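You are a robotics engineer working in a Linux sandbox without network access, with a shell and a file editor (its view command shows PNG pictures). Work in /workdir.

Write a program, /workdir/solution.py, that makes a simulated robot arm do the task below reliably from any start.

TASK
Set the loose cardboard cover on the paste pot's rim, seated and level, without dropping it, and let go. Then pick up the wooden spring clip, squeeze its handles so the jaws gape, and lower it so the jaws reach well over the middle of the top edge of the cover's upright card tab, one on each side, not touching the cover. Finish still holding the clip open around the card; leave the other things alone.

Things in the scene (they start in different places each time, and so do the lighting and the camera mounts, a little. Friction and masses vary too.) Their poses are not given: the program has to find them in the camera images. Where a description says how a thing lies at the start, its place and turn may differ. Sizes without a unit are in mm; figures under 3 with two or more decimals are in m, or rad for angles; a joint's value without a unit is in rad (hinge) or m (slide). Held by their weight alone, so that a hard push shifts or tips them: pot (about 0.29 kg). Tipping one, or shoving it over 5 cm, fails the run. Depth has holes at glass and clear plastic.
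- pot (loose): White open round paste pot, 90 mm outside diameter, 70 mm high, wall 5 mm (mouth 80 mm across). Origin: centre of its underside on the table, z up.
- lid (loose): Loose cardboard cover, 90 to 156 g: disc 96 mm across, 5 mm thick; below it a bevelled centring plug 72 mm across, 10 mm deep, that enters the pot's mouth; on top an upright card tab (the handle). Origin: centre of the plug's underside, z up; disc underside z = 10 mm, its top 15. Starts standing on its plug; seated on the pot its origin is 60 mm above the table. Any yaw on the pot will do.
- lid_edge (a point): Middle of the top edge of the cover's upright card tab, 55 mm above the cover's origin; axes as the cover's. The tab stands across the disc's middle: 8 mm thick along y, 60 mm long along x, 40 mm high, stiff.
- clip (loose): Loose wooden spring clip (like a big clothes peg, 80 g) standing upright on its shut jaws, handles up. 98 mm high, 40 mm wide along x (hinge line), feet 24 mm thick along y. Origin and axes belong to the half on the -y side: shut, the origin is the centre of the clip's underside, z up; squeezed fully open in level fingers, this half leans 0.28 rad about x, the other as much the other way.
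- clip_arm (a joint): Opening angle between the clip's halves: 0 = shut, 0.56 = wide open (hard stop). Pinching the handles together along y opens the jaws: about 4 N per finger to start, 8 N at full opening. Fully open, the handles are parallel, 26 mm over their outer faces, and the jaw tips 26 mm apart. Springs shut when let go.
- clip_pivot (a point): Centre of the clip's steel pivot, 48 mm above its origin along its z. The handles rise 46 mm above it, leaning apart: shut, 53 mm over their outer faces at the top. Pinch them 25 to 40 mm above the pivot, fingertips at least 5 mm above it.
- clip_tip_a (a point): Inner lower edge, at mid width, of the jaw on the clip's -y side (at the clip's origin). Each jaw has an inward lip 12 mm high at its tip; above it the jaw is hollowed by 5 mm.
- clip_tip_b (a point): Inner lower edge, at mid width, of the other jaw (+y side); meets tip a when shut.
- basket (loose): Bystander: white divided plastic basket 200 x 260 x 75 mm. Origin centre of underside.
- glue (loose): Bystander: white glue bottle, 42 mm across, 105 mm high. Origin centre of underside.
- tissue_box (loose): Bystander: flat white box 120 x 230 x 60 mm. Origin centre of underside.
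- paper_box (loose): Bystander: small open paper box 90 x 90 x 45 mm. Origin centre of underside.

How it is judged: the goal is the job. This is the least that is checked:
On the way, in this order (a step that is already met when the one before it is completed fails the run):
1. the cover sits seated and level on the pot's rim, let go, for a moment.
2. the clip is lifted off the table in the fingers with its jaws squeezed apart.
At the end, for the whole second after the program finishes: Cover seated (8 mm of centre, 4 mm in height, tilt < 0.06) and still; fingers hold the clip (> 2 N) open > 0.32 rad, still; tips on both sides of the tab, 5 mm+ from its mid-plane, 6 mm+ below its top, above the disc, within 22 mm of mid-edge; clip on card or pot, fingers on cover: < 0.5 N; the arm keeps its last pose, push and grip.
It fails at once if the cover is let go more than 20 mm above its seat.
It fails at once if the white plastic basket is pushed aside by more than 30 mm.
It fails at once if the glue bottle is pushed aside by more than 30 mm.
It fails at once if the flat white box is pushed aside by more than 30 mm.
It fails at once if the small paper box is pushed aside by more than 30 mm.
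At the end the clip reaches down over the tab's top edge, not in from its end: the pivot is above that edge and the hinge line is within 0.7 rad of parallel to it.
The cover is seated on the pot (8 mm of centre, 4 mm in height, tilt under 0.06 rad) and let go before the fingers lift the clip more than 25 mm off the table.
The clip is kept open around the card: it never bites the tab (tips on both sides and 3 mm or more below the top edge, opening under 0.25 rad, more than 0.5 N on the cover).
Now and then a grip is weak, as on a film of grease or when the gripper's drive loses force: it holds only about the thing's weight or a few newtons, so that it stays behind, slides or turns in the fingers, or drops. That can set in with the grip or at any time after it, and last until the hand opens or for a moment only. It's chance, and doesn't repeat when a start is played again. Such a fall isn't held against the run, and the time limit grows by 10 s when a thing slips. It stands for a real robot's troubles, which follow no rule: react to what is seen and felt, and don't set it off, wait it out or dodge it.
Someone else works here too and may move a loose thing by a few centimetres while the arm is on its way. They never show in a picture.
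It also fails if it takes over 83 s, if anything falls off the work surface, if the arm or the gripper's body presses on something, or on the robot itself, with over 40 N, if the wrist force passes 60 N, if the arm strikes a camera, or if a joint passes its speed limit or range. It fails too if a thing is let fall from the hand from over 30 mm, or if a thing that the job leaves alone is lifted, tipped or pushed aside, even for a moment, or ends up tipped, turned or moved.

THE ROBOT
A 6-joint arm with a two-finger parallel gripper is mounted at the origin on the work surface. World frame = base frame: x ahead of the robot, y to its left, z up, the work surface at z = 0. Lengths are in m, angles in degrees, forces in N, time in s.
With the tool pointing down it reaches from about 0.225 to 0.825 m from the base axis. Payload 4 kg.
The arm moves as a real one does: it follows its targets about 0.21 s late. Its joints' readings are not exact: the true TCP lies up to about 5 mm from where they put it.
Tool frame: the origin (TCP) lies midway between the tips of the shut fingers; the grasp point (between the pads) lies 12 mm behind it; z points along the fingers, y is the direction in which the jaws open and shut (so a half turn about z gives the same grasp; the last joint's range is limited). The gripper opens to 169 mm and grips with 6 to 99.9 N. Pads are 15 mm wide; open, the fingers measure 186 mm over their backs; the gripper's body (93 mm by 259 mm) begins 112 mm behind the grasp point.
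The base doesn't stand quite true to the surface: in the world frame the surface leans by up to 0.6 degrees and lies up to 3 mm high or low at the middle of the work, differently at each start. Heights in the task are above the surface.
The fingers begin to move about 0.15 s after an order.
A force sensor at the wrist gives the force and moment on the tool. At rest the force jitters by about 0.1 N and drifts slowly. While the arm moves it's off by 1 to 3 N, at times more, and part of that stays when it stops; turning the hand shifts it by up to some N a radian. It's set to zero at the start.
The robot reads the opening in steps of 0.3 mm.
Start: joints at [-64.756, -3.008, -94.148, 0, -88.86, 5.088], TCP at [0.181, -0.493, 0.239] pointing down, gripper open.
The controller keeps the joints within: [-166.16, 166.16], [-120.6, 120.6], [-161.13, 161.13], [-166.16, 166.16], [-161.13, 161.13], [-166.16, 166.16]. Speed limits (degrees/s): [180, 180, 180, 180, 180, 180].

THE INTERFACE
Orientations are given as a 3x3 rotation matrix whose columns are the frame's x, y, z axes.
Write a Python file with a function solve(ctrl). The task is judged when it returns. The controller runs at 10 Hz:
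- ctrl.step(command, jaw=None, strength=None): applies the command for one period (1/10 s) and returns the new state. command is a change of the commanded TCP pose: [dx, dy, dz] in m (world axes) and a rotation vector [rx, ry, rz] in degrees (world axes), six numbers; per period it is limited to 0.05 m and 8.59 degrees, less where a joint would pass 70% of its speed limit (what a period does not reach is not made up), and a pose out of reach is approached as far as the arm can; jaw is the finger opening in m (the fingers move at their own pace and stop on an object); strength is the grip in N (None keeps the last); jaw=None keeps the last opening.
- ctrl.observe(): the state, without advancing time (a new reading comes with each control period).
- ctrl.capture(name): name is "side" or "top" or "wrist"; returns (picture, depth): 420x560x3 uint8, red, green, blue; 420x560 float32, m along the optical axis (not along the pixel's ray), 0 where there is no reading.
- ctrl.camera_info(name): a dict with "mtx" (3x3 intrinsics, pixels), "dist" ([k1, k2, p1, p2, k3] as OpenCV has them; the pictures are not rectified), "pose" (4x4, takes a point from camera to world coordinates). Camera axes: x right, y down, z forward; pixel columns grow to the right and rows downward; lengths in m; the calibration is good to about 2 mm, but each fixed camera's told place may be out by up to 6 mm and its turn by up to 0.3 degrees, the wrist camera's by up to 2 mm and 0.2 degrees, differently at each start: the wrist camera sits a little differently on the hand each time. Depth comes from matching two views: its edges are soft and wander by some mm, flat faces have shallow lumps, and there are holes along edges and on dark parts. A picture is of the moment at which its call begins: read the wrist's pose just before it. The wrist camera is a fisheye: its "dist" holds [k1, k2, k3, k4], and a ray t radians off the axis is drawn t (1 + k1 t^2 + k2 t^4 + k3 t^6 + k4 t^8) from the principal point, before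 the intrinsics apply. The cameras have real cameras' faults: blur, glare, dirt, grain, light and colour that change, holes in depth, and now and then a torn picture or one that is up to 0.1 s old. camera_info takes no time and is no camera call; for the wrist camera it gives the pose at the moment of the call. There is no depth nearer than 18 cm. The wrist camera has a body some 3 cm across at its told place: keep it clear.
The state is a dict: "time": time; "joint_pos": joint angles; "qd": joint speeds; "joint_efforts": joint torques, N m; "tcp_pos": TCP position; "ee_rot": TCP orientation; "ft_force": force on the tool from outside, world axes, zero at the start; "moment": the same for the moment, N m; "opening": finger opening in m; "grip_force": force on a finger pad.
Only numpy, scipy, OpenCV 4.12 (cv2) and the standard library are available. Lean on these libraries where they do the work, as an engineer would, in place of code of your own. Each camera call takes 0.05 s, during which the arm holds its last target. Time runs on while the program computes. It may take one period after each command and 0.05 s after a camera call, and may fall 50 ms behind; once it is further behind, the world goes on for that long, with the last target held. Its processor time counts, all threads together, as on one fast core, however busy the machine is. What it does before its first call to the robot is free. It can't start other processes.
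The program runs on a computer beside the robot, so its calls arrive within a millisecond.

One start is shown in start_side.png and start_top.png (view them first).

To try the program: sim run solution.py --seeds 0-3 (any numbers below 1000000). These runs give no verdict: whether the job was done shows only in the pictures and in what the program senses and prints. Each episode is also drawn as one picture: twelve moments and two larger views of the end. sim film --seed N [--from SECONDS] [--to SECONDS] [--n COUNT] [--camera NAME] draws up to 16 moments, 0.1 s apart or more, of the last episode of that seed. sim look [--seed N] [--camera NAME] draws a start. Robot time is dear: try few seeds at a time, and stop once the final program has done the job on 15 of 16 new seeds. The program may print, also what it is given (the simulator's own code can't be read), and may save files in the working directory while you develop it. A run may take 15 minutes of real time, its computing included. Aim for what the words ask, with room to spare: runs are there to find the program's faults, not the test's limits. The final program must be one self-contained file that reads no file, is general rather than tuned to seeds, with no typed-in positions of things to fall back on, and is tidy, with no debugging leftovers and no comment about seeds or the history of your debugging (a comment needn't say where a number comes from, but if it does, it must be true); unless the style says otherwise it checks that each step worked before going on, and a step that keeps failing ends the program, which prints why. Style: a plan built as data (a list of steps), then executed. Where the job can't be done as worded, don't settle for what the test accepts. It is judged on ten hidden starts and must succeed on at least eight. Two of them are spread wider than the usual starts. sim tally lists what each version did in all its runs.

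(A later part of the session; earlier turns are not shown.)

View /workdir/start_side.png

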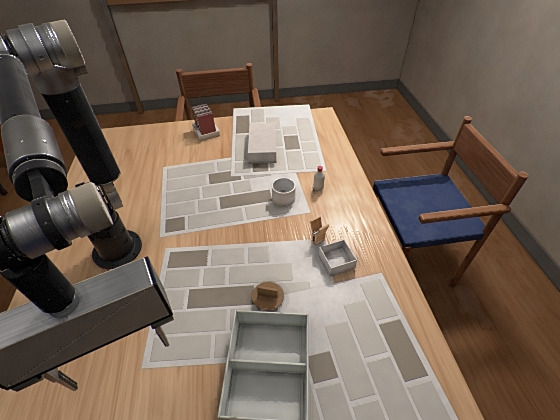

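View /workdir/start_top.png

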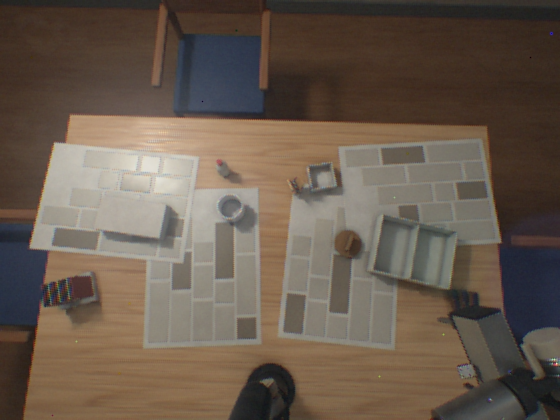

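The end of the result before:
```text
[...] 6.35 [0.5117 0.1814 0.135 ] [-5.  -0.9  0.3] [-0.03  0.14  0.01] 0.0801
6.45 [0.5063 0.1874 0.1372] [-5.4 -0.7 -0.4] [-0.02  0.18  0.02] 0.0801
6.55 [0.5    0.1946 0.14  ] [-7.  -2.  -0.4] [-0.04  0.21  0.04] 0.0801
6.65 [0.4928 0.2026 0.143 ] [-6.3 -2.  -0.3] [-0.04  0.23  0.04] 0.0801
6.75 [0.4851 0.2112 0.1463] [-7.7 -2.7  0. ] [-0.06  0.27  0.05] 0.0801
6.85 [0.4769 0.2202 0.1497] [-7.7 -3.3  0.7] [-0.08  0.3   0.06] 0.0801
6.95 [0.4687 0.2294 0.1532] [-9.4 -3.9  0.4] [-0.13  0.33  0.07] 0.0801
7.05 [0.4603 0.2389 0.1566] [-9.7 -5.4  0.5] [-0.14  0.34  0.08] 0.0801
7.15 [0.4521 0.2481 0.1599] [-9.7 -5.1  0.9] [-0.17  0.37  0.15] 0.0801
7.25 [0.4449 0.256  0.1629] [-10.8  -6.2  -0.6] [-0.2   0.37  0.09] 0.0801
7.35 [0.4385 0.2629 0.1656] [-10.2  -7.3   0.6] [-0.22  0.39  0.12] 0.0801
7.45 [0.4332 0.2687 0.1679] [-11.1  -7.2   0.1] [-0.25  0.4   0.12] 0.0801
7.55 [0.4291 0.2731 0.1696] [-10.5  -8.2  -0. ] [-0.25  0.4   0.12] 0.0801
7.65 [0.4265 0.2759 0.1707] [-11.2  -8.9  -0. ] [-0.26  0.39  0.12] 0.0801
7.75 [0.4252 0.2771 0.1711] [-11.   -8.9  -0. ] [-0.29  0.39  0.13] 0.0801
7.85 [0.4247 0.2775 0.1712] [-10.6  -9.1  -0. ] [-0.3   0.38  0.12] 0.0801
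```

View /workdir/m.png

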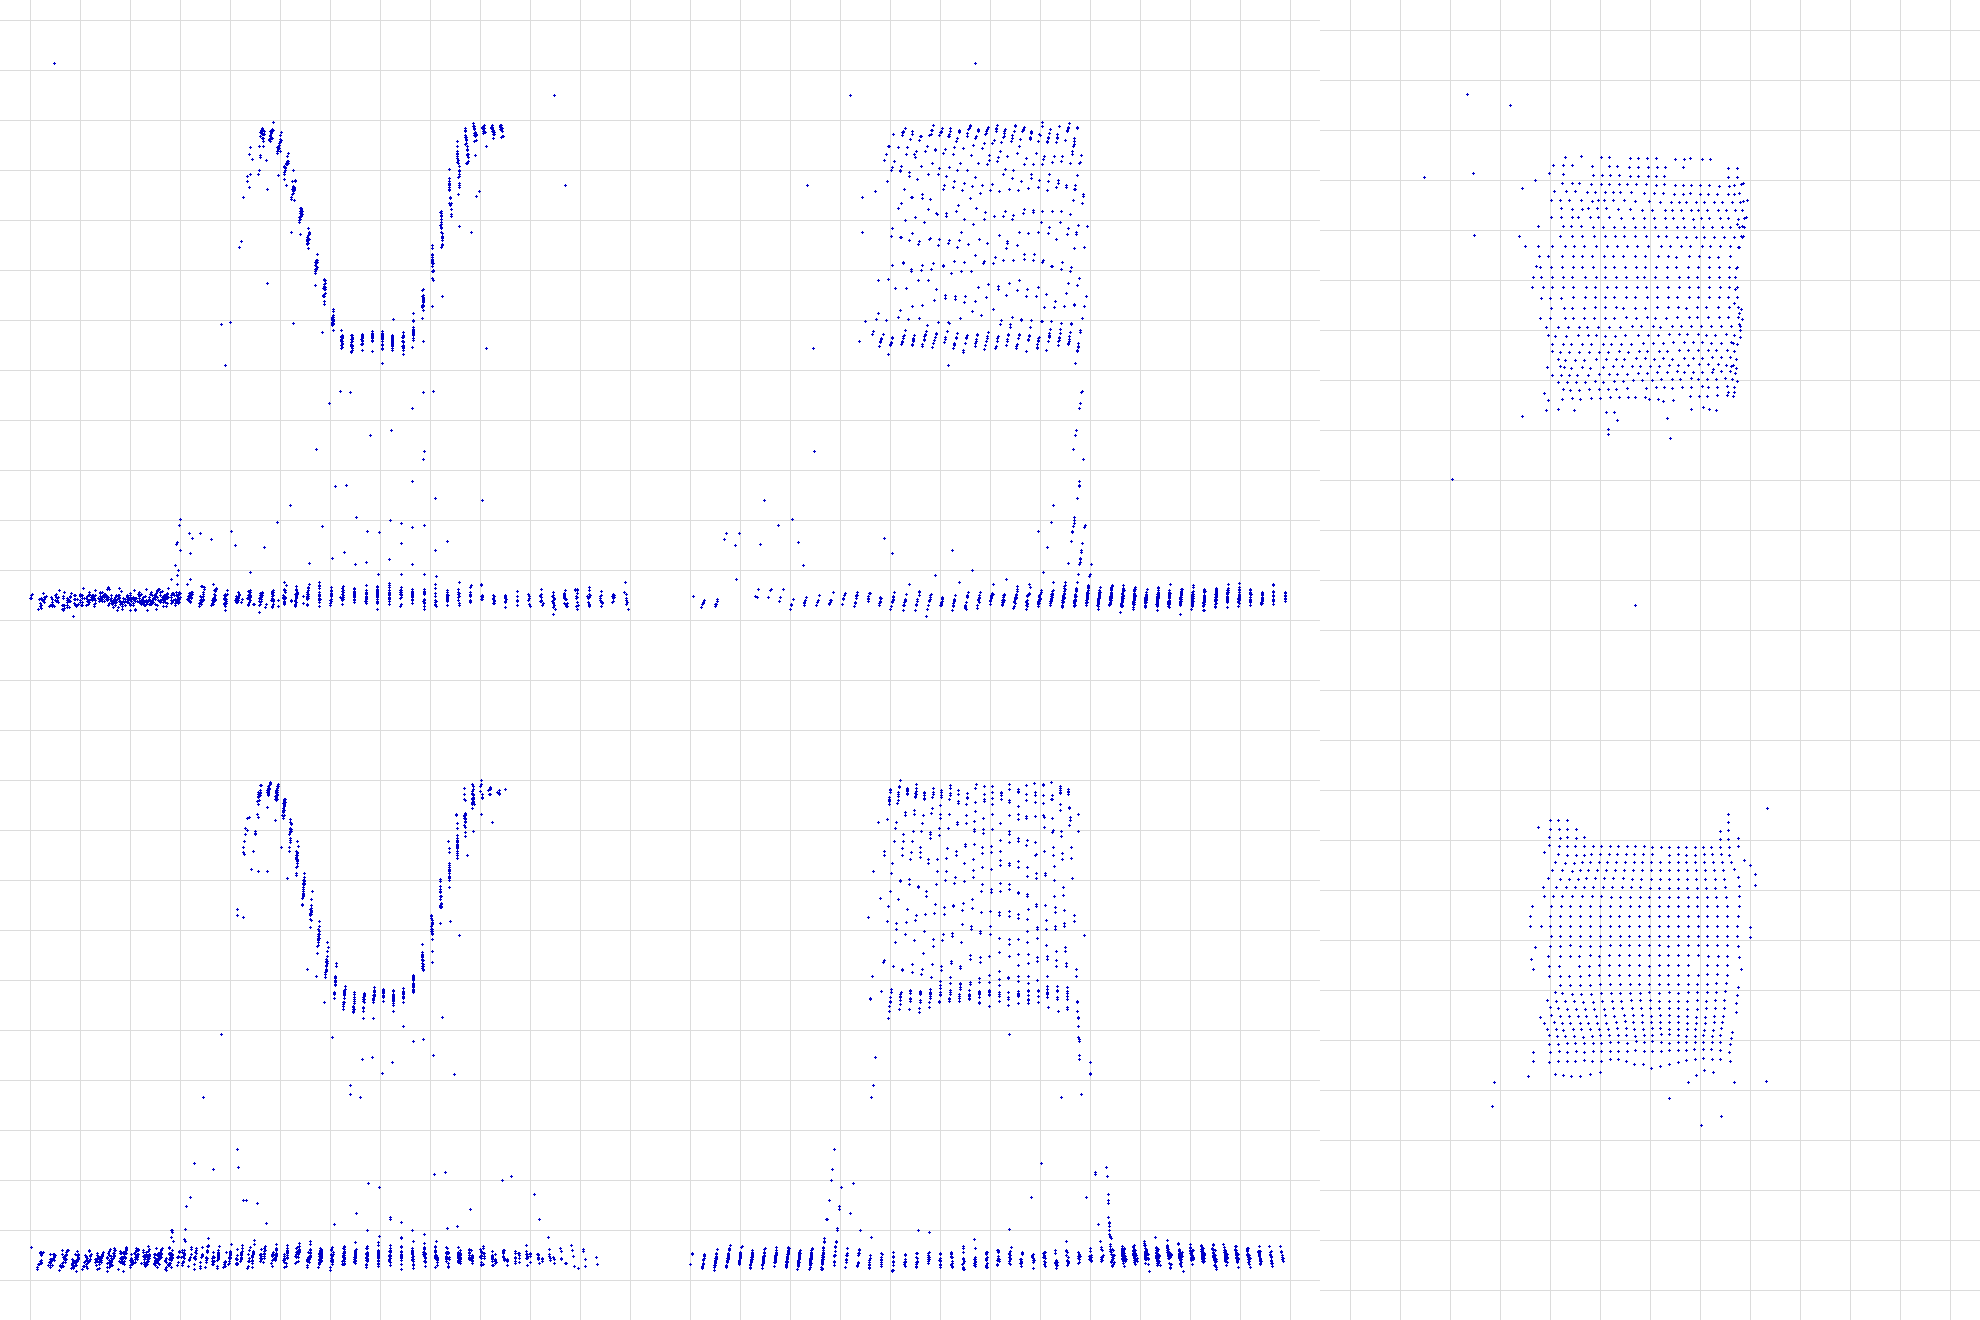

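```bash
cd /workdir; cat > solution.py <<'E'
"""Seat the cardboard cover on the paste pot, then hold the spring clip open over its tab.

Things are found in depth images: height-map templates give a first guess, which a fit of the
thing's solid model refines. The job itself is PLAN, a list of steps near the end of this file.
Lengths are in m, angles in rad, and poses are 4x4 matrices.
"""
from collections import Counter, namedtuple

import cv2
import numpy as np
from numpy.linalg import inv, norm
from scipy import ndimage
from scipy.optimize import least_squares
from scipy.spatial.transform import Rotation

# The things
SEAT_HEIGHT = 0.060         # the cover's origin above the table when it is seated
PLUG_DEPTH = 0.010
TAB_TOP = 0.055             # above the cover's origin
TAB_THICKNESS = 0.008
PIVOT_HEIGHT = 0.048        # above the clip's origin
CLIP_LEAN = 0.28            # of each half, fully open
CLIP_SQUEEZED = 0.026       # over the handles, fully open

# How they are handled
COVER_GRIP_HEIGHT = 0.027   # fingertips above the cover's origin
CLIP_GRIP_HEIGHT = 0.066    # fingertips above the clip's origin
JAW_OVERLAP = 0.023         # the clip's tips end this far below the tab's top edge
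CLEAR_HEIGHT = 0.135        # whatever travels at this height passes over everything
GRIP_FORCE = 30.0
INNER_REACH = 0.26
MAX_FAILURES = 4            # of one step
PERIOD = 0.1


class Failed(Exception):
    """A step did not do what it should."""


def require(condition, why):
    if not condition:
        raise Failed(why)


# ---------------------------------------------------------------- poses

def pose(position=(0, 0, 0), rotvec=(0, 0, 0)):
    result = np.eye(4)
    result[:3, :3] = cv2.Rodrigues(np.array(rotvec, float))[0]
    result[:3, 3] = position
    return result


def turn(angle):
    return pose(rotvec=(0, 0, angle))


def up(height):
    return pose((0, 0, height))


DOWN = pose(rotvec=(np.pi, 0, 0))


def transform(frame, points):
    return points @ frame[:3, :3].T + frame[:3, 3]


def rotvec_of(frame):
    return Rotation.from_matrix(frame[:3, :3]).as_rotvec()


def wrap(angle):
    return (angle + np.pi) % (2 * np.pi) - np.pi


def yaw_of(frame):
    """The twist of a roughly upright frame about the vertical."""
    return np.arctan2(frame[1, 0] - frame[0, 1], frame[0, 0] + frame[1, 1])


def tilt_of(frame):
    return np.arccos(np.clip(frame[2, 2], -1, 1))


def bearing(frame):
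    return np.arctan2(frame[1, 3], frame[0, 3])


def distance(a, b):
    return norm(a[:3, 3] - b[:3, 3])


def levelled(frame):
    return pose(frame[:3, 3], (0, 0, yaw_of(frame)))


def at_height(frame, z):
    return up(z - frame[2, 3]) @ frame


def wrist_turn(tool):
    """How far a tool pose winds the last joint from the middle of its range."""
    return wrap(yaw_of(tool @ DOWN) - bearing(tool))


def easier_way_round(tool):
    return min(tool, tool @ turn(np.pi), key=lambda t: abs(wrist_turn(t)))


# ---------------------------------------------------------------- solid models

def box(coords, centre, half):
    """Signed distance to a box, in as many dimensions as there are coordinates."""
    q = np.array([np.abs(v - c) - h for v, c, h in zip(coords, centre, half)])
    return np.sqrt((np.maximum(q, 0) ** 2).sum(0)) + np.minimum(q.max(0), 0)


def pot_shape(x, y, z):
    rz = np.hypot(x, y), z
    return np.minimum(box(rz, (0.0425, 0.035), (0.0025, 0.035)), box(rz, (0, 0.0025), (0.045, 0.0025)))


def glue_shape(x, y, z):
    rz = np.hypot(x, y), z
    return np.minimum(box(rz, (0, 0.036), (0.021, 0.036)), box(rz, (0, 0.0525), (0.010, 0.0525)))


def cover_shape(x, y, z):
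    rz = np.hypot(x, y), z
    return np.minimum.reduce([box(rz, (0, 0.005), (0.036, 0.005)),
                              box(rz, (0, 0.0125), (0.048, 0.0025)),
                              box((x, y, z), (0, 0, 0.035), (0.030, 0.004, 0.020))])


def clip_shape(lean):
    """The clip with both halves leaning by `lean`; its origin is PIVOT_HEIGHT below the pivot."""
    def shape(x, y, z):
        y, z = np.abs(y), z - PIVOT_HEIGHT

        def about_pivot(a):
            return x, y * np.cos(a) + z * np.sin(a), z * np.cos(a) - y * np.sin(a)

        jaw, handle = about_pivot(lean), about_pivot(lean - CLIP_LEAN)
        return np.minimum.reduce([box(jaw, (0, 0.006, -0.042), (0.020, 0.006, 0.006)),
                                  box(jaw, (0, 0.0085, -0.024), (0.020, 0.0035, 0.024)),
                                  box((x, y, z), (0, 0, 0), (0.020, 0.010, 0.004)),
                                  box(handle, (0, 0.010, 0.0255), (0.020, 0.003, 0.0255))])
    return shape


CELL = 0.003                # of height maps
TEMPLATE_RADIUS = 22        # cells
Template = namedtuple("Template", "pose heights mask")


class Model:
    """A solid: its signed distance, points on its surface and its looks from above."""

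    def __init__(self, shape):
        self.shape = shape
        across = np.arange(-0.05, 0.0501, 0.002)
        grid = np.stack(np.meshgrid(across, across, np.arange(-0.002, 0.108, 0.002)), -1).reshape(-1, 3)
        gap = self.gap(grid)
        self.solid = grid[gap < 0.0005]
        self.surface = grid[np.abs(gap) < 0.0011][::3]

    def gap(self, points):
        return self.shape(*points.T)

    def templates(self, lean=(0, 0, 0), height=0.0, span=np.pi):
        """Height maps of the solid, leaning by a rotation vector and resting at `height`, for all yaws."""
        rest = pose(rotvec=lean)
        points = transform(rest, self.solid)
        low, high = points.min(0), points.max(0)
        rest[:3, 3] = -(low[0] + high[0]) / 2, -(low[1] + high[1]) / 2, height - low[2]
        result = []
        for yaw in np.arange(0, max(span, 0.1), np.pi / 12):
            points = transform(turn(yaw) @ rest, self.solid)
            heights = np.zeros((2 * TEMPLATE_RADIUS + 1,) * 2, np.float32)
            cells = np.round(points[:, :2] / CELL).astype(int) + TEMPLATE_RADIUS
            np.maximum.at(heights, tuple(cells.T), points[:, 2].astype(np.float32))
            mask = ndimage.distance_transform_edt(heights < 0.003) * CELL < 0.013
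            result.append(Template(turn(yaw) @ rest, cv2.GaussianBlur(heights, (0, 0), 0.8), mask.astype(np.float32)))
        return result


POT, GLUE, COVER = Model(pot_shape), Model(glue_shape), Model(cover_shape)
CLIP, OPEN_CLIP = Model(clip_shape(0)), Model(clip_shape(CLIP_LEAN))
POT_STANDING, GLUE_STANDING = POT.templates(span=0), GLUE.templates(span=0)
COVER_STANDING, COVER_SEATED = COVER.templates(), COVER.templates(height=SEAT_HEIGHT)
CLIP_STANDING = CLIP.templates()
CLIP_LYING = CLIP.templates((1.72, 0, 0), span=2 * np.pi) + CLIP.templates((0, np.pi / 2, 0), span=2 * np.pi)

# How far a fit may stray from its guess, along and about the thing's own axes
UPRIGHT = np.array([0.02, 0.02, 0.005, 0.004, 0.004, 0.5])
FREE = np.array([0.02, 0.02, 0.02, 0.5, 0.5, 0.5])
PINCHED = np.array([0.02, 0.005, 0.02, 0.01, 0.3, 0.01])


# ---------------------------------------------------------------- seeing

class Camera:
    def __init__(self, ctrl, name):
        self.ctrl, self.name = ctrl, name
        info = ctrl.camera_info(name)
        self.mtx, self.dist = info["mtx"], np.asarray(info["dist"], float)
        self.lens = cv2.fisheye if name == "wrist" else cv2
        self.window = np.s_[70:260, 140:420] if name == "wrist" else np.s_[80:370, 70:490]
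        rows, columns = np.mgrid[self.window]
        pixels = np.dstack([columns, rows]).reshape(-1, 1, 2).astype(float)
        flat = self.lens.undistortPoints(pixels, self.mtx, self.dist).reshape(-1, 2)
        self.rays = np.column_stack([flat, np.ones(len(flat))])

    def view(self, frames=2):
        state, where = self.ctrl.observe(), self.ctrl.camera_info(self.name)["pose"]
        stack = np.array([self.ctrl.capture(self.name)[1][self.window] for _ in range(frames)])
        depth = stack.sum(0) / np.maximum((stack > 0).sum(0), 1)
        depth[stack.max(0) - depth > 0.012] = 0
        return View(self, where, depth, state)

    def project(self, points):
        """The (row, column) within the window of points given in camera coordinates."""
        pixels = self.lens.projectPoints(points.reshape(-1, 1, 3), np.zeros(3), np.zeros(3), self.mtx, self.dist)[0]
        return np.round(pixels.reshape(-1, 2)[:, ::-1]).astype(int) - [s.start for s in self.window]


class View:
    """One depth image as world points, with the hand taken out and the table's plane fitted."""

    def __init__(self, camera, where, depth, state):
        self.camera, self.where, self.depth = camera, where, depth
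        self.tool = tool_pose(state)
        seen = depth.ravel() > 0
        points = transform(where, camera.rays[seen] * depth.ravel()[seen, None])
        x, y, z = transform(inv(self.tool), points).T
        on_fingers = (z < 0.004) & (np.abs(x) < 0.011 - 0.1 * z) & (np.abs(y) > state["opening"] / 2 - 0.001)
        on_fingers &= np.abs(y) < state["opening"] / 2 + 0.016 - 0.4 * z
        points = points[~on_fingers]
        self.plane = self._fit_table(points[::7])
        heights = points[:, 2] - self.table(points[:, 0], points[:, 1])
        keep = (heights > -0.02) & (heights < 0.3)
        self.points, self.heights = points[keep], heights[keep]

    @staticmethod
    def _fit_table(points):
        points = points[np.abs(points[:, 2]) < 0.025]
        require(len(points) > 100, "the table is not in view")
        terms = np.column_stack([points[:, :2], np.ones(len(points))])
        plane = np.array([0, 0, np.median(points[:, 2])])
        for band in (0.008, 0.005, 0.004):
            near = np.abs(terms @ plane - points[:, 2]) < band
            plane = np.linalg.lstsq(terms[near], points[near, 2], rcond=None)[0]
        return plane

    def table(self, x, y):
        return self.plane[0] * x + self.plane[1] * y + self.plane[2]

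    def height_of(self, frame):
        return frame[2, 3] - self.table(*frame[:2, 3])

    def height_map(self, corner, size):
        """The highest point in each cell of a grid, and which cells were seen."""
        cells = np.round((self.points[:, :2] - corner) / CELL).astype(int)
        inside = ((cells >= 0) & (cells < size)).all(1)
        grid = np.full(size, -1, np.float32)
        np.maximum.at(grid, tuple(cells[inside].T), self.heights[inside].astype(np.float32))
        gap, nearest = ndimage.distance_transform_edt(grid < -0.5, return_indices=True)
        grid = np.maximum(grid[tuple(nearest)], 0)
        return cv2.GaussianBlur(grid, (0, 0), 0.8), (gap < 1.5).astype(np.float32)

    def search(self, templates, centre, reach, count=1):
        """The poses within `reach` of `centre` where the templates match best, best first."""
        margin = TEMPLATE_RADIUS
        half = np.broadcast_to(np.round(np.divide(reach, CELL)).astype(int) + margin, 2)
        corner = np.asarray(centre) - half * CELL
        grid, seen = self.height_map(corner, tuple(2 * half + 1))
        layers = grid * grid * seen, grid * seen, 1 - seen
        costs = []
        for _, heights, mask in templates:
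            energy = heights * heights * mask
            kernels = mask, -2 * heights * mask, -0.4 * energy
            cost = sum(cv2.filter2D(layer, -1, kernel) for layer, kernel in zip(layers, kernels))
            costs.append(cost[margin:-margin, margin:-margin] / energy.sum())
        which, best = np.argmin(costs, 0), np.min(costs, 0)
        found = []
        for _ in range(count):
            i, j = np.unravel_index(best.argmin(), best.shape)
            x, y = corner + (np.array([i, j]) + margin) * CELL
            found.append(pose((x, y, self.table(x, y))) @ templates[which[i, j]].pose)
            cv2.circle(best, (int(j), int(i)), 12, 1e9, -1)
        return found

    def fit(self, model, guess, freedom):
        """The pose near `guess` that puts the model's surface on the points."""
        close = (self.heights > 0.007) & (norm(self.points - guess[:3, 3], axis=1) < 0.13)
        local = transform(inv(guess), self.points[close])
        change = np.zeros(6)

        def moved(change, points):
            return (points - change[:3]) @ cv2.Rodrigues(change[3:])[0]

        for band, scale, most in ((0.014, 0.004, 400), (0.005, 0.0015, 1500)):
            near = local[np.abs(model.gap(moved(change, local))) < band]
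            if len(near) < 30:
                break
            near = near[::len(near) // most + 1]

            def residuals(change):
                gap = model.gap(moved(change, near)) / scale
                return np.r_[gap / (1 + gap * gap) ** 0.25, change / freedom]

            change = least_squares(residuals, change, x_scale=[0.001] * 3 + [0.03] * 3, method="lm",
                                   ftol=1e-3, max_nfev=12).x
        return guess @ pose(change[:3], change[3:])

    def support(self, model, where):
        """How much of the model's surface the image confirms, less what it plainly sees through."""
        points = transform(inv(self.where) @ where, model.surface)
        pixels = self.camera.project(points)
        inside = ((pixels >= 0) & (pixels < self.depth.shape)).all(1)
        index, expected = tuple(pixels[inside].T), points[inside, 2]
        nearest = ndimage.minimum_filter(self.depth, 3)
        confirmed = np.sum(np.abs(self.depth[index] - expected) < 0.004)
        refuted = np.sum(nearest[index] > expected + 0.007)
        return (confirmed - 2 * refuted) / len(points)

    def recognise(self, model, guesses, freedom):
        """The best supported fit from the guesses, or None."""
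        fits = [self.fit(model, guess, freedom) for guess in guesses]
        supports = [self.support(model, fit) for fit in fits]
        trace("support", np.round(supports, 2), fits[int(np.argmax(supports))], self)
        return fits[int(np.argmax(supports))] if max(supports) > 0.05 else None

    def in_the_way(self, tool, opening, model, where):
        """How many points, other than the thing's own, the open hand would meet on its way in to `tool`."""
        points = self.points[(self.heights > 0.008) & (norm(self.points - tool[:3, 3], axis=1) < 0.25)]
        points = points[model.gap(transform(inv(where), points)) > 0.007]
        x, y, z = transform(inv(tool), points).T
        fingers = (z < 0.003) & (np.abs(x) < 0.012 - 0.1 * z) & (np.abs(y) < opening / 2 + 0.012 - 0.15 * z)
        body = (z < -0.114) & (np.abs(x) < 0.056) & (np.abs(y) < 0.14)
        return int(np.sum(fingers | body))


def trace(*a):
    pass


# ---------------------------------------------------------------- moving

def tool_pose(state):
    result = np.eye(4)
    result[:3, :3], result[:3, 3] = state["ee_rot"], state["tcp_pos"]
    return result


class Arm:
    """Smooth moves and finger orders; `watch` is called after every period and may raise Failed."""

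    def __init__(self, ctrl):
        self.ctrl = ctrl
        self.state = ctrl.observe()
        self.target = self.tool

    @property
    def tool(self):
        return tool_pose(self.state)

    @property
    def opening(self):
        return self.state["opening"]

    def step(self, target=None, jaw=None, watch=None):
        target = self.target if target is None else target
        command = np.r_[target[:3, 3] - self.target[:3, 3], np.degrees(rotvec_of(target @ inv(self.target)))]
        self.state = self.ctrl.step(command, jaw=jaw, strength=GRIP_FORCE)
        self.target = target
        if watch:
            watch()

    def settle(self, watch=None):
        """Waits until the arm is at rest, then takes its measured pose as its target."""
        for waited in range(15):
            before = self.tool
            self.step(watch=watch)
            if waited > 1 and distance(before, self.tool) < 0.0004 and norm(rotvec_of(before @ inv(self.tool))) < 0.003:
                break
        self.target = self.tool

    def move(self, goal, speed=0.4, jaw=None, watch=None, stop=True):
        """Moves in a straight line, turning the way round that keeps the last joint in its range."""
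        start = self.target
        yaws = [bearing(t) + wrist_turn(t) for t in (start, goal)]
        leans = [rotvec_of(turn(-yaw) @ t @ DOWN) for yaw, t in zip(yaws, (start, goal))]
        length, angle = distance(start, goal), abs(yaws[1] - yaws[0]) + norm(leans[1] - leans[0])
        duration = max(1.5 * length / speed, np.sqrt(6 * length / (2.5 * speed)), 1.5 * angle / 1.3, np.sqrt(1.5 * angle))
        for t in np.linspace(0, 1, int(duration / PERIOD) + 2)[1:]:
            s = t * t * (3 - 2 * t)
            target = turn(yaws[0] + s * (yaws[1] - yaws[0])) @ pose(rotvec=leans[0] + s * (leans[1] - leans[0])) @ DOWN
            target[:3, 3] = start[:3, 3] + s * (goal[:3, 3] - start[:3, 3])
            target[:2, 3] *= max(1, INNER_REACH / norm(target[:2, 3]))
            self.step(target, jaw, watch)
        if stop:
            self.settle(watch)

    def rise(self, height, **options):
        if self.target[2, 3] < height - 0.005:
            self.move(at_height(self.target, height), **options)

    def force(self, periods=3):
        readings = []
        for _ in range(periods):
            self.step()
            readings.append(self.state["ft_force"])
        return np.mean(readings, 0)

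    def touch_down(self, travel, watch=None):
        """Creeps down until something bears on the load; tells whether that happened."""
        resting = self.force(2)[2]
        for _ in range(int(travel / 0.001)):
            self.step(up(-0.001) @ self.target, watch=watch)
            if self.state["ft_force"][2] - resting > 2.0:
                self.step(up(0.0015) @ self.target)
                self.settle()
                return True
        self.settle(watch)
        return self.state["ft_force"][2] - resting > 0.7

    def fingers(self, opening, pace=0.025):
        """Orders an opening, by `pace` a period, and waits for the fingers to stop."""
        for jaw in np.linspace(self.opening, opening, int(abs(opening - self.opening) / pace) + 2)[1:]:
            self.step(jaw=jaw)
        for waited in range(12):
            before = self.opening
            self.step()
            if waited > 1 and abs(self.opening - before) < 0.0004:
                break


# ---------------------------------------------------------------- the job

class Job:
    """What is known so far, and the steps that act on it."""

    def __init__(self, ctrl):
        self.arm = Arm(ctrl)
        self.top, self.wrist = Camera(ctrl, "top"), Camera(ctrl, "wrist")
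        self.home = self.arm.tool
        self.view = None                        # the latest wrist view
        self.pot = self.cover = self.clip = None
        self.in_hand = None                     # the held thing's pose in the tool frame

    # -- shared moves and checks

    def look(self):
        self.view = self.wrist.view()
        return self.view

    def stand_off(self, thing, yaw, back, height):
        """A tool pose from which the wrist camera sees `thing` clear of the fingers."""
        return at_height(pose(thing[:3, 3], (0, 0, yaw)) @ pose((-back, 0, 0)), height) @ DOWN

    def go_and_look(self, thing, opening):
        yaw = yaw_of(easier_way_round(levelled(thing) @ DOWN) @ DOWN)
        self.arm.rise(CLEAR_HEIGHT, stop=False)
        self.arm.move(self.stand_off(thing, yaw, 0.045, CLEAR_HEIGHT + 0.01), jaw=opening)
        return self.look()

    def watch_bump(self, also=None):
        resting = self.arm.state["ft_force"]

        def watch():
            require(norm(self.arm.state["ft_force"] - resting) < 7, "the hand met something")
            if also:
                also()
        return watch

    def watch_cover(self):
        require(abs(self.arm.opening - TAB_THICKNESS) < 0.004, "the tab is not between the fingers")

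    def watch_clip(self):
        require(abs(self.arm.opening - CLIP_SQUEEZED) < 0.004, "the clip is not held open")

    def reach_for(self, model, thing, grasp, opening, freedom):
        """Brings the open fingers to `grasp` (a pose in the thing's frame), looking again on the way."""
        for _ in range(3):
            self.arm.move(thing @ grasp @ up(-0.045), jaw=opening)
            seen = self.look().recognise(model, [thing], freedom)
            require(seen is not None, "it is no longer where it was seen")
            shift, thing = distance(seen, thing), seen
            if shift < 0.004:
                break
        self.arm.move(thing @ grasp, speed=0.12, watch=self.watch_bump())
        seen = self.look().recognise(model, [thing], freedom)
        require(seen is not None and distance(seen, thing) < 0.006, "it is not between the fingers")
        return thing

    def check_hold(self, model):
        """Measures the held thing's pose in the hand and returns how far it has slipped."""
        view = self.look()
        seen = view.recognise(model, [view.tool @ self.in_hand], PINCHED)
        require(seen is not None, "it has slipped in the fingers")
        before, self.in_hand = self.in_hand, inv(view.tool) @ seen
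        trace("in_hand", self.in_hand)
        return distance(before, self.in_hand)

    # -- steps

    def survey(self):
        view = self.top.view(frames=3)
        area = (0.54, 0), (0.30, 0.48)
        self.pot = view.search(POT_STANDING, *area)[0]
        self.cover = view.search(COVER_STANDING[::2], *area)[0]
        glue = view.search(GLUE_STANDING, *area)[0]
        self.clip = next(c for c in view.search(CLIP_STANDING[::2], *area, count=3) if distance(c, glue) > 0.03)

    def find_cover(self):
        view = self.go_and_look(self.cover, 0.05)
        seen = view.recognise(COVER, view.search(COVER_STANDING, self.cover[:2, 3], 0.08), UPRIGHT)
        require(seen is not None, "the cover is not in sight")
        self.cover = seen

    def grip_cover(self):
        self.cover = easier_way_round(self.cover @ DOWN) @ DOWN
        self.cover = self.reach_for(COVER, self.cover, up(COVER_GRIP_HEIGHT) @ DOWN, 0.045, UPRIGHT)
        self.arm.fingers(0, pace=0.012)
        self.watch_cover()
        self.in_hand = inv(self.arm.tool) @ self.cover

    def lift_cover(self):
        self.arm.move(up(0.015) @ self.arm.target, speed=0.1, watch=self.watch_cover)
        require(self.check_hold(COVER) < 0.006, "the cover stays behind")
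        self.arm.rise(CLEAR_HEIGHT + COVER_GRIP_HEIGHT - 0.015, speed=0.25, watch=self.watch_cover, stop=False)

    def find_pot(self):
        yaw = bearing(self.pot) + np.clip(wrist_turn(self.arm.tool), -0.8, 0.8)
        self.arm.move(self.stand_off(self.pot, yaw, 0.11, self.arm.target[2, 3]), speed=0.3, watch=self.watch_cover)
        self.check_hold(COVER)
        seen = self.view.recognise(POT, self.view.search(POT_STANDING, self.pot[:2, 3], 0.07), UPRIGHT)
        require(seen is not None, "the pot is not in sight")
        self.pot = seen

    def seat_cover(self):
        seat = pose(self.pot[:3, 3], (0, 0, yaw_of(self.arm.tool @ self.in_hand))) @ up(SEAT_HEIGHT)
        self.arm.move(up(0.045) @ seat @ inv(self.in_hand), speed=0.25, watch=self.watch_cover, stop=False)
        self.arm.move(up(PLUG_DEPTH + 0.012) @ seat @ inv(self.in_hand), speed=0.15, watch=self.watch_cover)
        self.check_hold(COVER)
        self.arm.move(up(PLUG_DEPTH + 0.003) @ seat @ inv(self.in_hand), speed=0.1, watch=self.watch_cover)
        touched = self.arm.touch_down(PLUG_DEPTH + 0.008, watch=self.watch_cover)
        self.cover = self.arm.tool @ self.in_hand
        trace("seat", touched, inv(seat) @ self.cover)
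        require(touched and self.cover[2, 3] - seat[2, 3] < 0.004, "the cover did not go into the pot's mouth")

    def release_cover(self):
        self.arm.fingers(0.045, pace=0.012)
        self.in_hand = None
        self.arm.move(at_height(self.arm.target, CLEAR_HEIGHT + 0.005), speed=0.25)
        view = self.look()
        seen = view.recognise(COVER, [self.cover], FREE)
        require(seen is not None, "the cover is not on the pot")
        self.cover = seen
        trace("seated", view.height_of(seen), tilt_of(seen), seen[:3, 3] - self.pot[:3, 3])
        require(abs(view.height_of(seen) - SEAT_HEIGHT) < 0.003 and tilt_of(seen) < 0.045, "the cover sits askew")

    def find_clip(self):
        view = self.go_and_look(self.clip, 0.074)
        seen = view.recognise(CLIP, view.search(CLIP_STANDING, self.clip[:2, 3], 0.08, count=2), UPRIGHT)
        require(seen is not None, "the clip is not in sight")
        self.clip = seen

    def squeeze_clip(self):
        self.clip = easier_way_round(self.clip @ DOWN) @ DOWN
        self.clip = self.reach_for(CLIP, self.clip, up(CLIP_GRIP_HEIGHT) @ DOWN, 0.074, UPRIGHT)
        self.arm.fingers(0.015, pace=0.007)
        self.watch_clip()
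        self.in_hand = inv(self.arm.tool) @ self.clip

    def lift_clip(self):
        self.arm.move(up(0.012) @ self.arm.target, speed=0.1, watch=self.watch_clip)
        require(self.check_hold(OPEN_CLIP) < 0.007, "the clip stays behind")
        self.arm.rise(CLEAR_HEIGHT + CLIP_GRIP_HEIGHT, speed=0.25, watch=self.watch_clip, stop=False)

    def find_tab(self):
        self.cover = easier_way_round(self.cover @ DOWN) @ DOWN
        self.arm.move(self.stand_off(self.cover, yaw_of(self.cover), 0.07, self.arm.target[2, 3]),
                      speed=0.3, watch=self.watch_clip)
        self.check_hold(OPEN_CLIP)
        seen = self.view.recognise(COVER, self.view.search(COVER_SEATED, self.cover[:2, 3], 0.07), UPRIGHT)
        require(seen is not None, "the cover is not in sight")
        self.cover = easier_way_round(seen @ DOWN) @ DOWN

    def straddle_tab(self):
        tip_height = PIVOT_HEIGHT * (1 - np.cos(CLIP_LEAN))
        goal = levelled(self.cover) @ up(TAB_TOP - JAW_OVERLAP - tip_height)
        self.arm.move(up(JAW_OVERLAP + 0.015) @ goal @ inv(self.in_hand), speed=0.2, watch=self.watch_clip)
        self.check_hold(OPEN_CLIP)
        seen = self.view.recognise(COVER, [self.cover], UPRIGHT)
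        require(seen is not None and distance(seen, self.cover) < 0.006, "the cover has moved")
        self.arm.move(goal @ inv(self.in_hand), speed=0.08, watch=self.watch_bump(self.watch_clip))
        self.check_hold(OPEN_CLIP)
        seen = self.view.recognise(COVER, [self.cover], UPRIGHT)
        trace("final", inv(seen) @ self.arm.tool @ self.in_hand)


PLAN = [Job.survey, Job.find_cover, Job.grip_cover, Job.lift_cover, Job.find_pot, Job.seat_cover, Job.release_cover,
        Job.find_clip, Job.squeeze_clip, Job.lift_clip, Job.find_tab, Job.straddle_tab]


def solve(ctrl):
    job = Job(ctrl)
    for step in PLAN:
        trace("step", step.__name__)
        try:
            step(job)
        except Failed as why:
            print("failed", step.__name__, why)
            return
E
cat > dev.py <<'E'
import sys, pickle, time, traceback; sys.path.insert(0,'/workdir')
import numpy as np, solution as S
class Rec:
    def __init__(s,c): s.c=c; s.caps=[]; s.tr=[]
    def step(s,*a,**k):
        r=s.c.step(*a,**k); s.tr.append(r); return r
    def observe(s): return s.c.observe()
    def camera_info(s,n): return s.c.camera_info(n)
    def capture(s,n):
        i=s.c.camera_info(n); st=s.c.observe(); r=s.c.capture(n); s.caps.append((n,i,st)+tuple(r)); return r
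def fmt(x):
    if isinstance(x,np.ndarray) and x.shape==(4,4):
        y=x@S.DOWN if x[2,2]<-0.5 else x
        return f"p{(x[:3,3]*1000).round(1).tolist()} r{np.degrees(S.rotvec_of(y)).round(1).tolist()}"
    if isinstance(x,S.View): return ''
    if isinstance(x,np.ndarray): return str(x.round(4).tolist())
    if isinstance(x,float): return f'{x:.4f}'
    return str(x)
def solve(ctrl):
    r=Rec(ctrl); tag=f'{time.time()%100000:.3f}'; print('tag',tag)
    def trace(*a):
        s=ctrl.observe(); print(f"{s['time']:.1f} c{len(r.caps)} o{s['opening']*1000:.1f} g{s['grip_force']:.0f}",*map(fmt,a))
    S.trace=trace
    try: S.solve(r)
    except Exception: traceback.print_exc(file=sys.stdout)
    pickle.dump((r.caps,r.tr),open(f'/workdir/d/run_{tag}.pkl','wb'))
E
cat > off1.py <<'E'
import time; t=time.time()
import solution as S, pickle, glob, numpy as np
from dev import fmt
print('import',time.time()-t)
class Fake:
    def __init__(s,info,state,deps): s.i,s.s,s.d=info,state,list(deps)
    def observe(s): return s.s
    def camera_info(s,n): return s.i
    def capture(s,n): return None,s.d.pop(0)
def view(n,i,s,ds): return S.Camera(Fake(i,s,ds),n).view(len(ds))
if __name__=='__main__':
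  for f in sorted(glob.glob('d/cap*')):
    o=pickle.load(open(f,'rb')); j=S.Job.__new__(S.Job); t=time.process_time()
    j.top=S.Camera(Fake(o['top'][0][0],o['s'],[x[2] for x in o['top']]),'top'); j.survey()
    print(fmt(j.pot),fmt(j.cover),fmt(j.clip),round(time.process_time()-t,2))
  for f in sorted(glob.glob('d/ex1*')):
    log,tr=pickle.load(open(f,'rb'))
    for k in range(0,18,2):
        (n,x,y,a),i,s,im,d=log[k]; v=view('wrist',i,s,[d,log[k+1][4]]); t=time.process_time()
        M,T={'lid':(S.COVER,S.COVER_STANDING),'pot':(S.POT,S.POT_STANDING),'clip':(S.CLIP,S.CLIP_STANDING)}[n]
        g=v.search(T,(x,y),0.08)[0]; t1=time.process_time(); p=v.fit(M,g,S.UPRIGHT); t2=time.process_time(); q=v.fit(M,g,S.FREE)
        print(n,fmt(g),'|',fmt(p),round(v.support(M,p),2),'|',fmt(q),round(v.height_of(p),4),round(t1-t,3),round(t2-t1,3))
E
python3 off1.py
```

```text
import 0.8847007751464844
p[426.0, 279.0, 6.1] r[0.0, 0.0, 0.0] p[564.0, 132.0, 5.2] r[0.0, 0.0, 120.0] p[486.0, -90.0, 3.7] r[0.0, 0.0, 60.0] 0.61
p[498.0, 234.0, 0.6] r[0.0, 0.0, 0.0] p[495.0, -270.0, 0.7] r[0.0, 0.0, 90.0] p[654.0, -105.0, 2.3] r[0.0, 0.0, 90.0] 0.56
p[447.0, 345.0, -8.6] r[0.0, 0.0, 0.0] p[510.0, -108.0, -11.1] r[0.0, 0.0, 60.0] p[603.0, 54.0, -11.2] r[0.0, 0.0, 60.0] 0.56
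p[558.0, 93.0, 6.0] r[0.0, 0.0, 0.0] p[468.0, 198.0, 6.3] r[0.0, 0.0, 30.0] p[621.0, -207.0, 4.4] r[0.0, 0.0, 90.0] 0.56
p[678.0, -72.0, -7.2] r[0.0, 0.0, 0.0] p[657.0, 210.0, -7.6] r[0.0, 0.0, 30.0] p[513.0, -303.0, -5.7] r[0.0, 0.0, 60.0] 0.56
p[528.0, -285.0, -6.6] r[0.0, 0.0, 0.0] p[444.0, 114.0, -3.2] r[0.0, 0.0, 120.0] p[621.0, 246.0, -2.0] r[0.0, 0.0, 150.0] 0.55
p[525.0, -249.0, 11.5] r[0.0, 0.0, 0.0] p[696.0, -84.0, 10.2] r[0.0, 0.0, 120.0] p[405.0, 294.0, 10.4] r[0.0, 0.0, 120.0] 0.55
p[612.0, 246.0, 6.2] r[0.0, 0.0, 0.0] p[528.0, -36.0, 3.5] r[0.0, 0.0, 150.0] p[570.0, -270.0, 2.3] r[0.0, 0.0, 120.0] 0.55
p[441.0, -114.0, 0.2] r[0.0, 0.0, 0.0] p[477.0, 300.0, -0.4] r[0.0, 0.0, 150.0] p[624.0, -99.0, -0.3] r[0.0, 0.0, 120.0] 0.67
p[483.0, 222.0, -6.3] r[0.0, 0.0, 0.0] p[522.0, 66.0, -5.8] r[0.0, 0.0, 60.0] p[645.0, -114.0, -5.6] r[0.0, 0.0, 150.0] 0.65
p[627.0, 150.0, -2.1] r[0.0, 0.0, 0.0] p[465.0, -51.0, -2.3] r[0.0, 0.0, 60.0] p[480.0, -210.0, -3.5] r[0.0, 0.0, 150.0] 0.66
p[348.0, -252.0, 1.2] r[0.0, 0.0, 0.0] p[441.0, 126.0, -0.2] r[0.0, 0.0, 30.0] p[552.0, 108.0, 0.1] r[0.0, 0.0, 60.0] 0.67
p[393.0, 276.0, 4.0] r[0.0, 0.0, 0.0] p[681.0, -81.0, 7.4] r[0.0, 0.0, 150.0] p[450.0, -315.0, 5.7] r[0.0, 0.0, 60.0] 0.65
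p[462.0, 270.0, 6.1] r[0.0, 0.0, 0.0] p[513.0, 102.0, 5.6] r[0.0, 0.0, 120.0] p[456.0, -120.0, 5.2] r[0.0, 0.0, 150.0] 0.59
p[465.0, 129.0, -3.5] r[0.0, 0.0, 0.0] p[483.0, -141.0, -2.0] r[0.0, 0.0, 90.0] p[636.0, 72.0, -2.3] r[0.0, 0.0, 90.0] 0.6
p[495.0, -141.0, -5.4] r[0.0, 0.0, 0.0] p[447.0, 186.0, -2.3] r[0.0, 0.0, 60.0] p[441.0, 6.0, -4.0] r[0.0, 0.0, 150.0] 0.57
lid p[558.0, 135.0, 5.1] r[0.0, 0.0, 135.0] | p[556.8, 134.4, 4.6] r[0.2, -0.7, 135.0] 0.4 | p[556.9, 134.5, 4.6] r[0.3, -1.0, 135.0] -0.0005 0.043 0.016
lid p[558.0, 135.0, 5.3] r[0.0, 0.0, 135.0] | p[557.2, 133.5, 4.9] r[0.2, -0.5, 132.6] 0.38 | p[557.2, 133.7, 4.9] r[0.4, -0.8, 132.6] -0.0004 0.043 0.012
lid p[555.0, 135.0, 5.1] r[0.0, 0.0, 135.0] | p[557.2, 133.7, 4.5] r[0.3, -0.6, 131.6] 0.4 | p[557.4, 133.6, 4.5] r[0.5, -0.8, 131.6] -0.0006 0.038 0.015
pot p[417.0, 273.0, 5.8] r[0.0, 0.0, 0.0] | p[418.0, 275.1, 8.6] r[0.3, -0.1, 1.4] 0.34 | p[418.1, 275.8, 8.6] r[1.3, -0.4, 0.0] 0.0027 0.007 0.011
pot p[417.0, 273.0, 6.1] r[0.0, 0.0, 0.0] | p[418.6, 274.8, 5.8] r[0.5, 0.0, -0.1] 0.31 | p[418.5, 275.3, 5.9] r[1.1, 0.1, 0.0] -0.0003 0.006 0.011
pot p[417.0, 276.0, 6.4] r[0.0, 0.0, 0.0] | p[418.0, 274.6, 5.5] r[0.4, 0.2, 0.1] 0.3 | p[417.7, 275.3, 5.1] r[1.2, 0.5, -0.0] -0.0009 0.007 0.013
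clip p[486.0, -102.0, 4.0] r[0.0, 0.0, 135.0] | p[480.9, -90.9, 4.5] r[-0.2, -0.1, 136.5] -0.22 | p[509.3, -100.8, 17.2] r[-34.1, -1.4, 132.8] 0.0004 0.043 0.022
clip p[477.0, -87.0, 4.3] r[0.0, 0.0, 45.0] | p[478.3, -85.0, 4.4] r[0.2, -0.2, 44.6] 0.21 | p[478.4, -84.1, 4.4] r[0.9, -0.8, 44.5] 0.0001 0.043 0.014
clip p[477.0, -84.0, 4.8] r[0.0, 0.0, 45.0] | p[478.2, -85.3, 4.9] r[-0.1, -0.1, 45.1] 0.17 | p[479.2, -85.1, 4.9] r[-0.0, -1.3, 44.7] 0.0002 0.043 0.014
lid p[528.0, -120.0, -0.3] r[0.0, 0.0, 165.0] | p[511.7, -111.8, -0.5] r[-0.3, 0.3, -133.4] 0.35 | p[511.6, -111.8, -0.5] r[-0.4, 0.5, -133.4] -0.0004 0.043 0.025
lid p[513.0, -114.0, 0.3] r[0.0, 0.0, 60.0] | p[511.6, -114.4, 0.0] r[0.3, 0.1, 57.3] 0.38 | p[511.5, -114.3, 0.0] r[0.5, 0.1, 57.4] -0.0003 0.043 0.013
lid p[513.0, -111.0, 0.6] r[0.0, 0.0, 60.0] | p[512.9, -113.2, 0.2] r[0.4, 0.3, 57.5] 0.39 | p[512.9, -113.0, 0.2] r[0.5, 0.4, 57.1] -0.0004 0.043 0.016
pot p[444.0, 330.0, 0.1] r[0.0, 0.0, 0.0] | p[445.3, 331.9, 3.0] r[0.5, -0.1, -0.4] 0.33 | p[445.3, 332.8, 3.2] r[1.8, -0.0, 0.0] 0.0029 0.007 0.012
pot p[444.0, 330.0, 0.6] r[0.0, 0.0, 0.0] | p[445.8, 331.3, 0.6] r[-0.1, -0.1, -0.2] 0.27 | p[446.2, 331.3, 4.0] r[0.2, -0.7, 0.0] 0.0 0.007 0.012
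pot p[447.0, 333.0, 0.7] r[0.0, 0.0, 0.0] | p[445.6, 331.9, -0.2] r[0.2, 0.5, -0.0] 0.32 | p[445.2, 332.1, -0.4] r[0.5, 1.0, 0.0] -0.0009 0.007 0.011
clip p[699.0, 156.0, -2.7] r[0.0, 0.0, 105.0] | p[704.2, 154.5, 14.8] r[-0.1, -0.1, 104.5] -0.43 | p[716.5, 155.9, 15.5] r[-10.4, -9.6, 96.6] 0.0176 0.042 0.019
clip p[699.0, 156.0, -2.3] r[0.0, 0.0, 105.0] | p[704.1, 154.3, 14.7] r[-0.1, -0.1, 108.0] -0.36 | p[723.6, 141.2, 14.9] r[-28.6, 0.0, 86.0] 0.0171 0.043 0.025
clip p[705.0, 153.0, -2.5] r[0.0, 0.0, 135.0] | p[703.8, 154.9, 14.1] r[0.1, -0.0, 148.9] -0.4 | p[700.7, 150.3, 17.6] r[2.8, 9.9, 142.4] 0.0165 0.043 0.021
```

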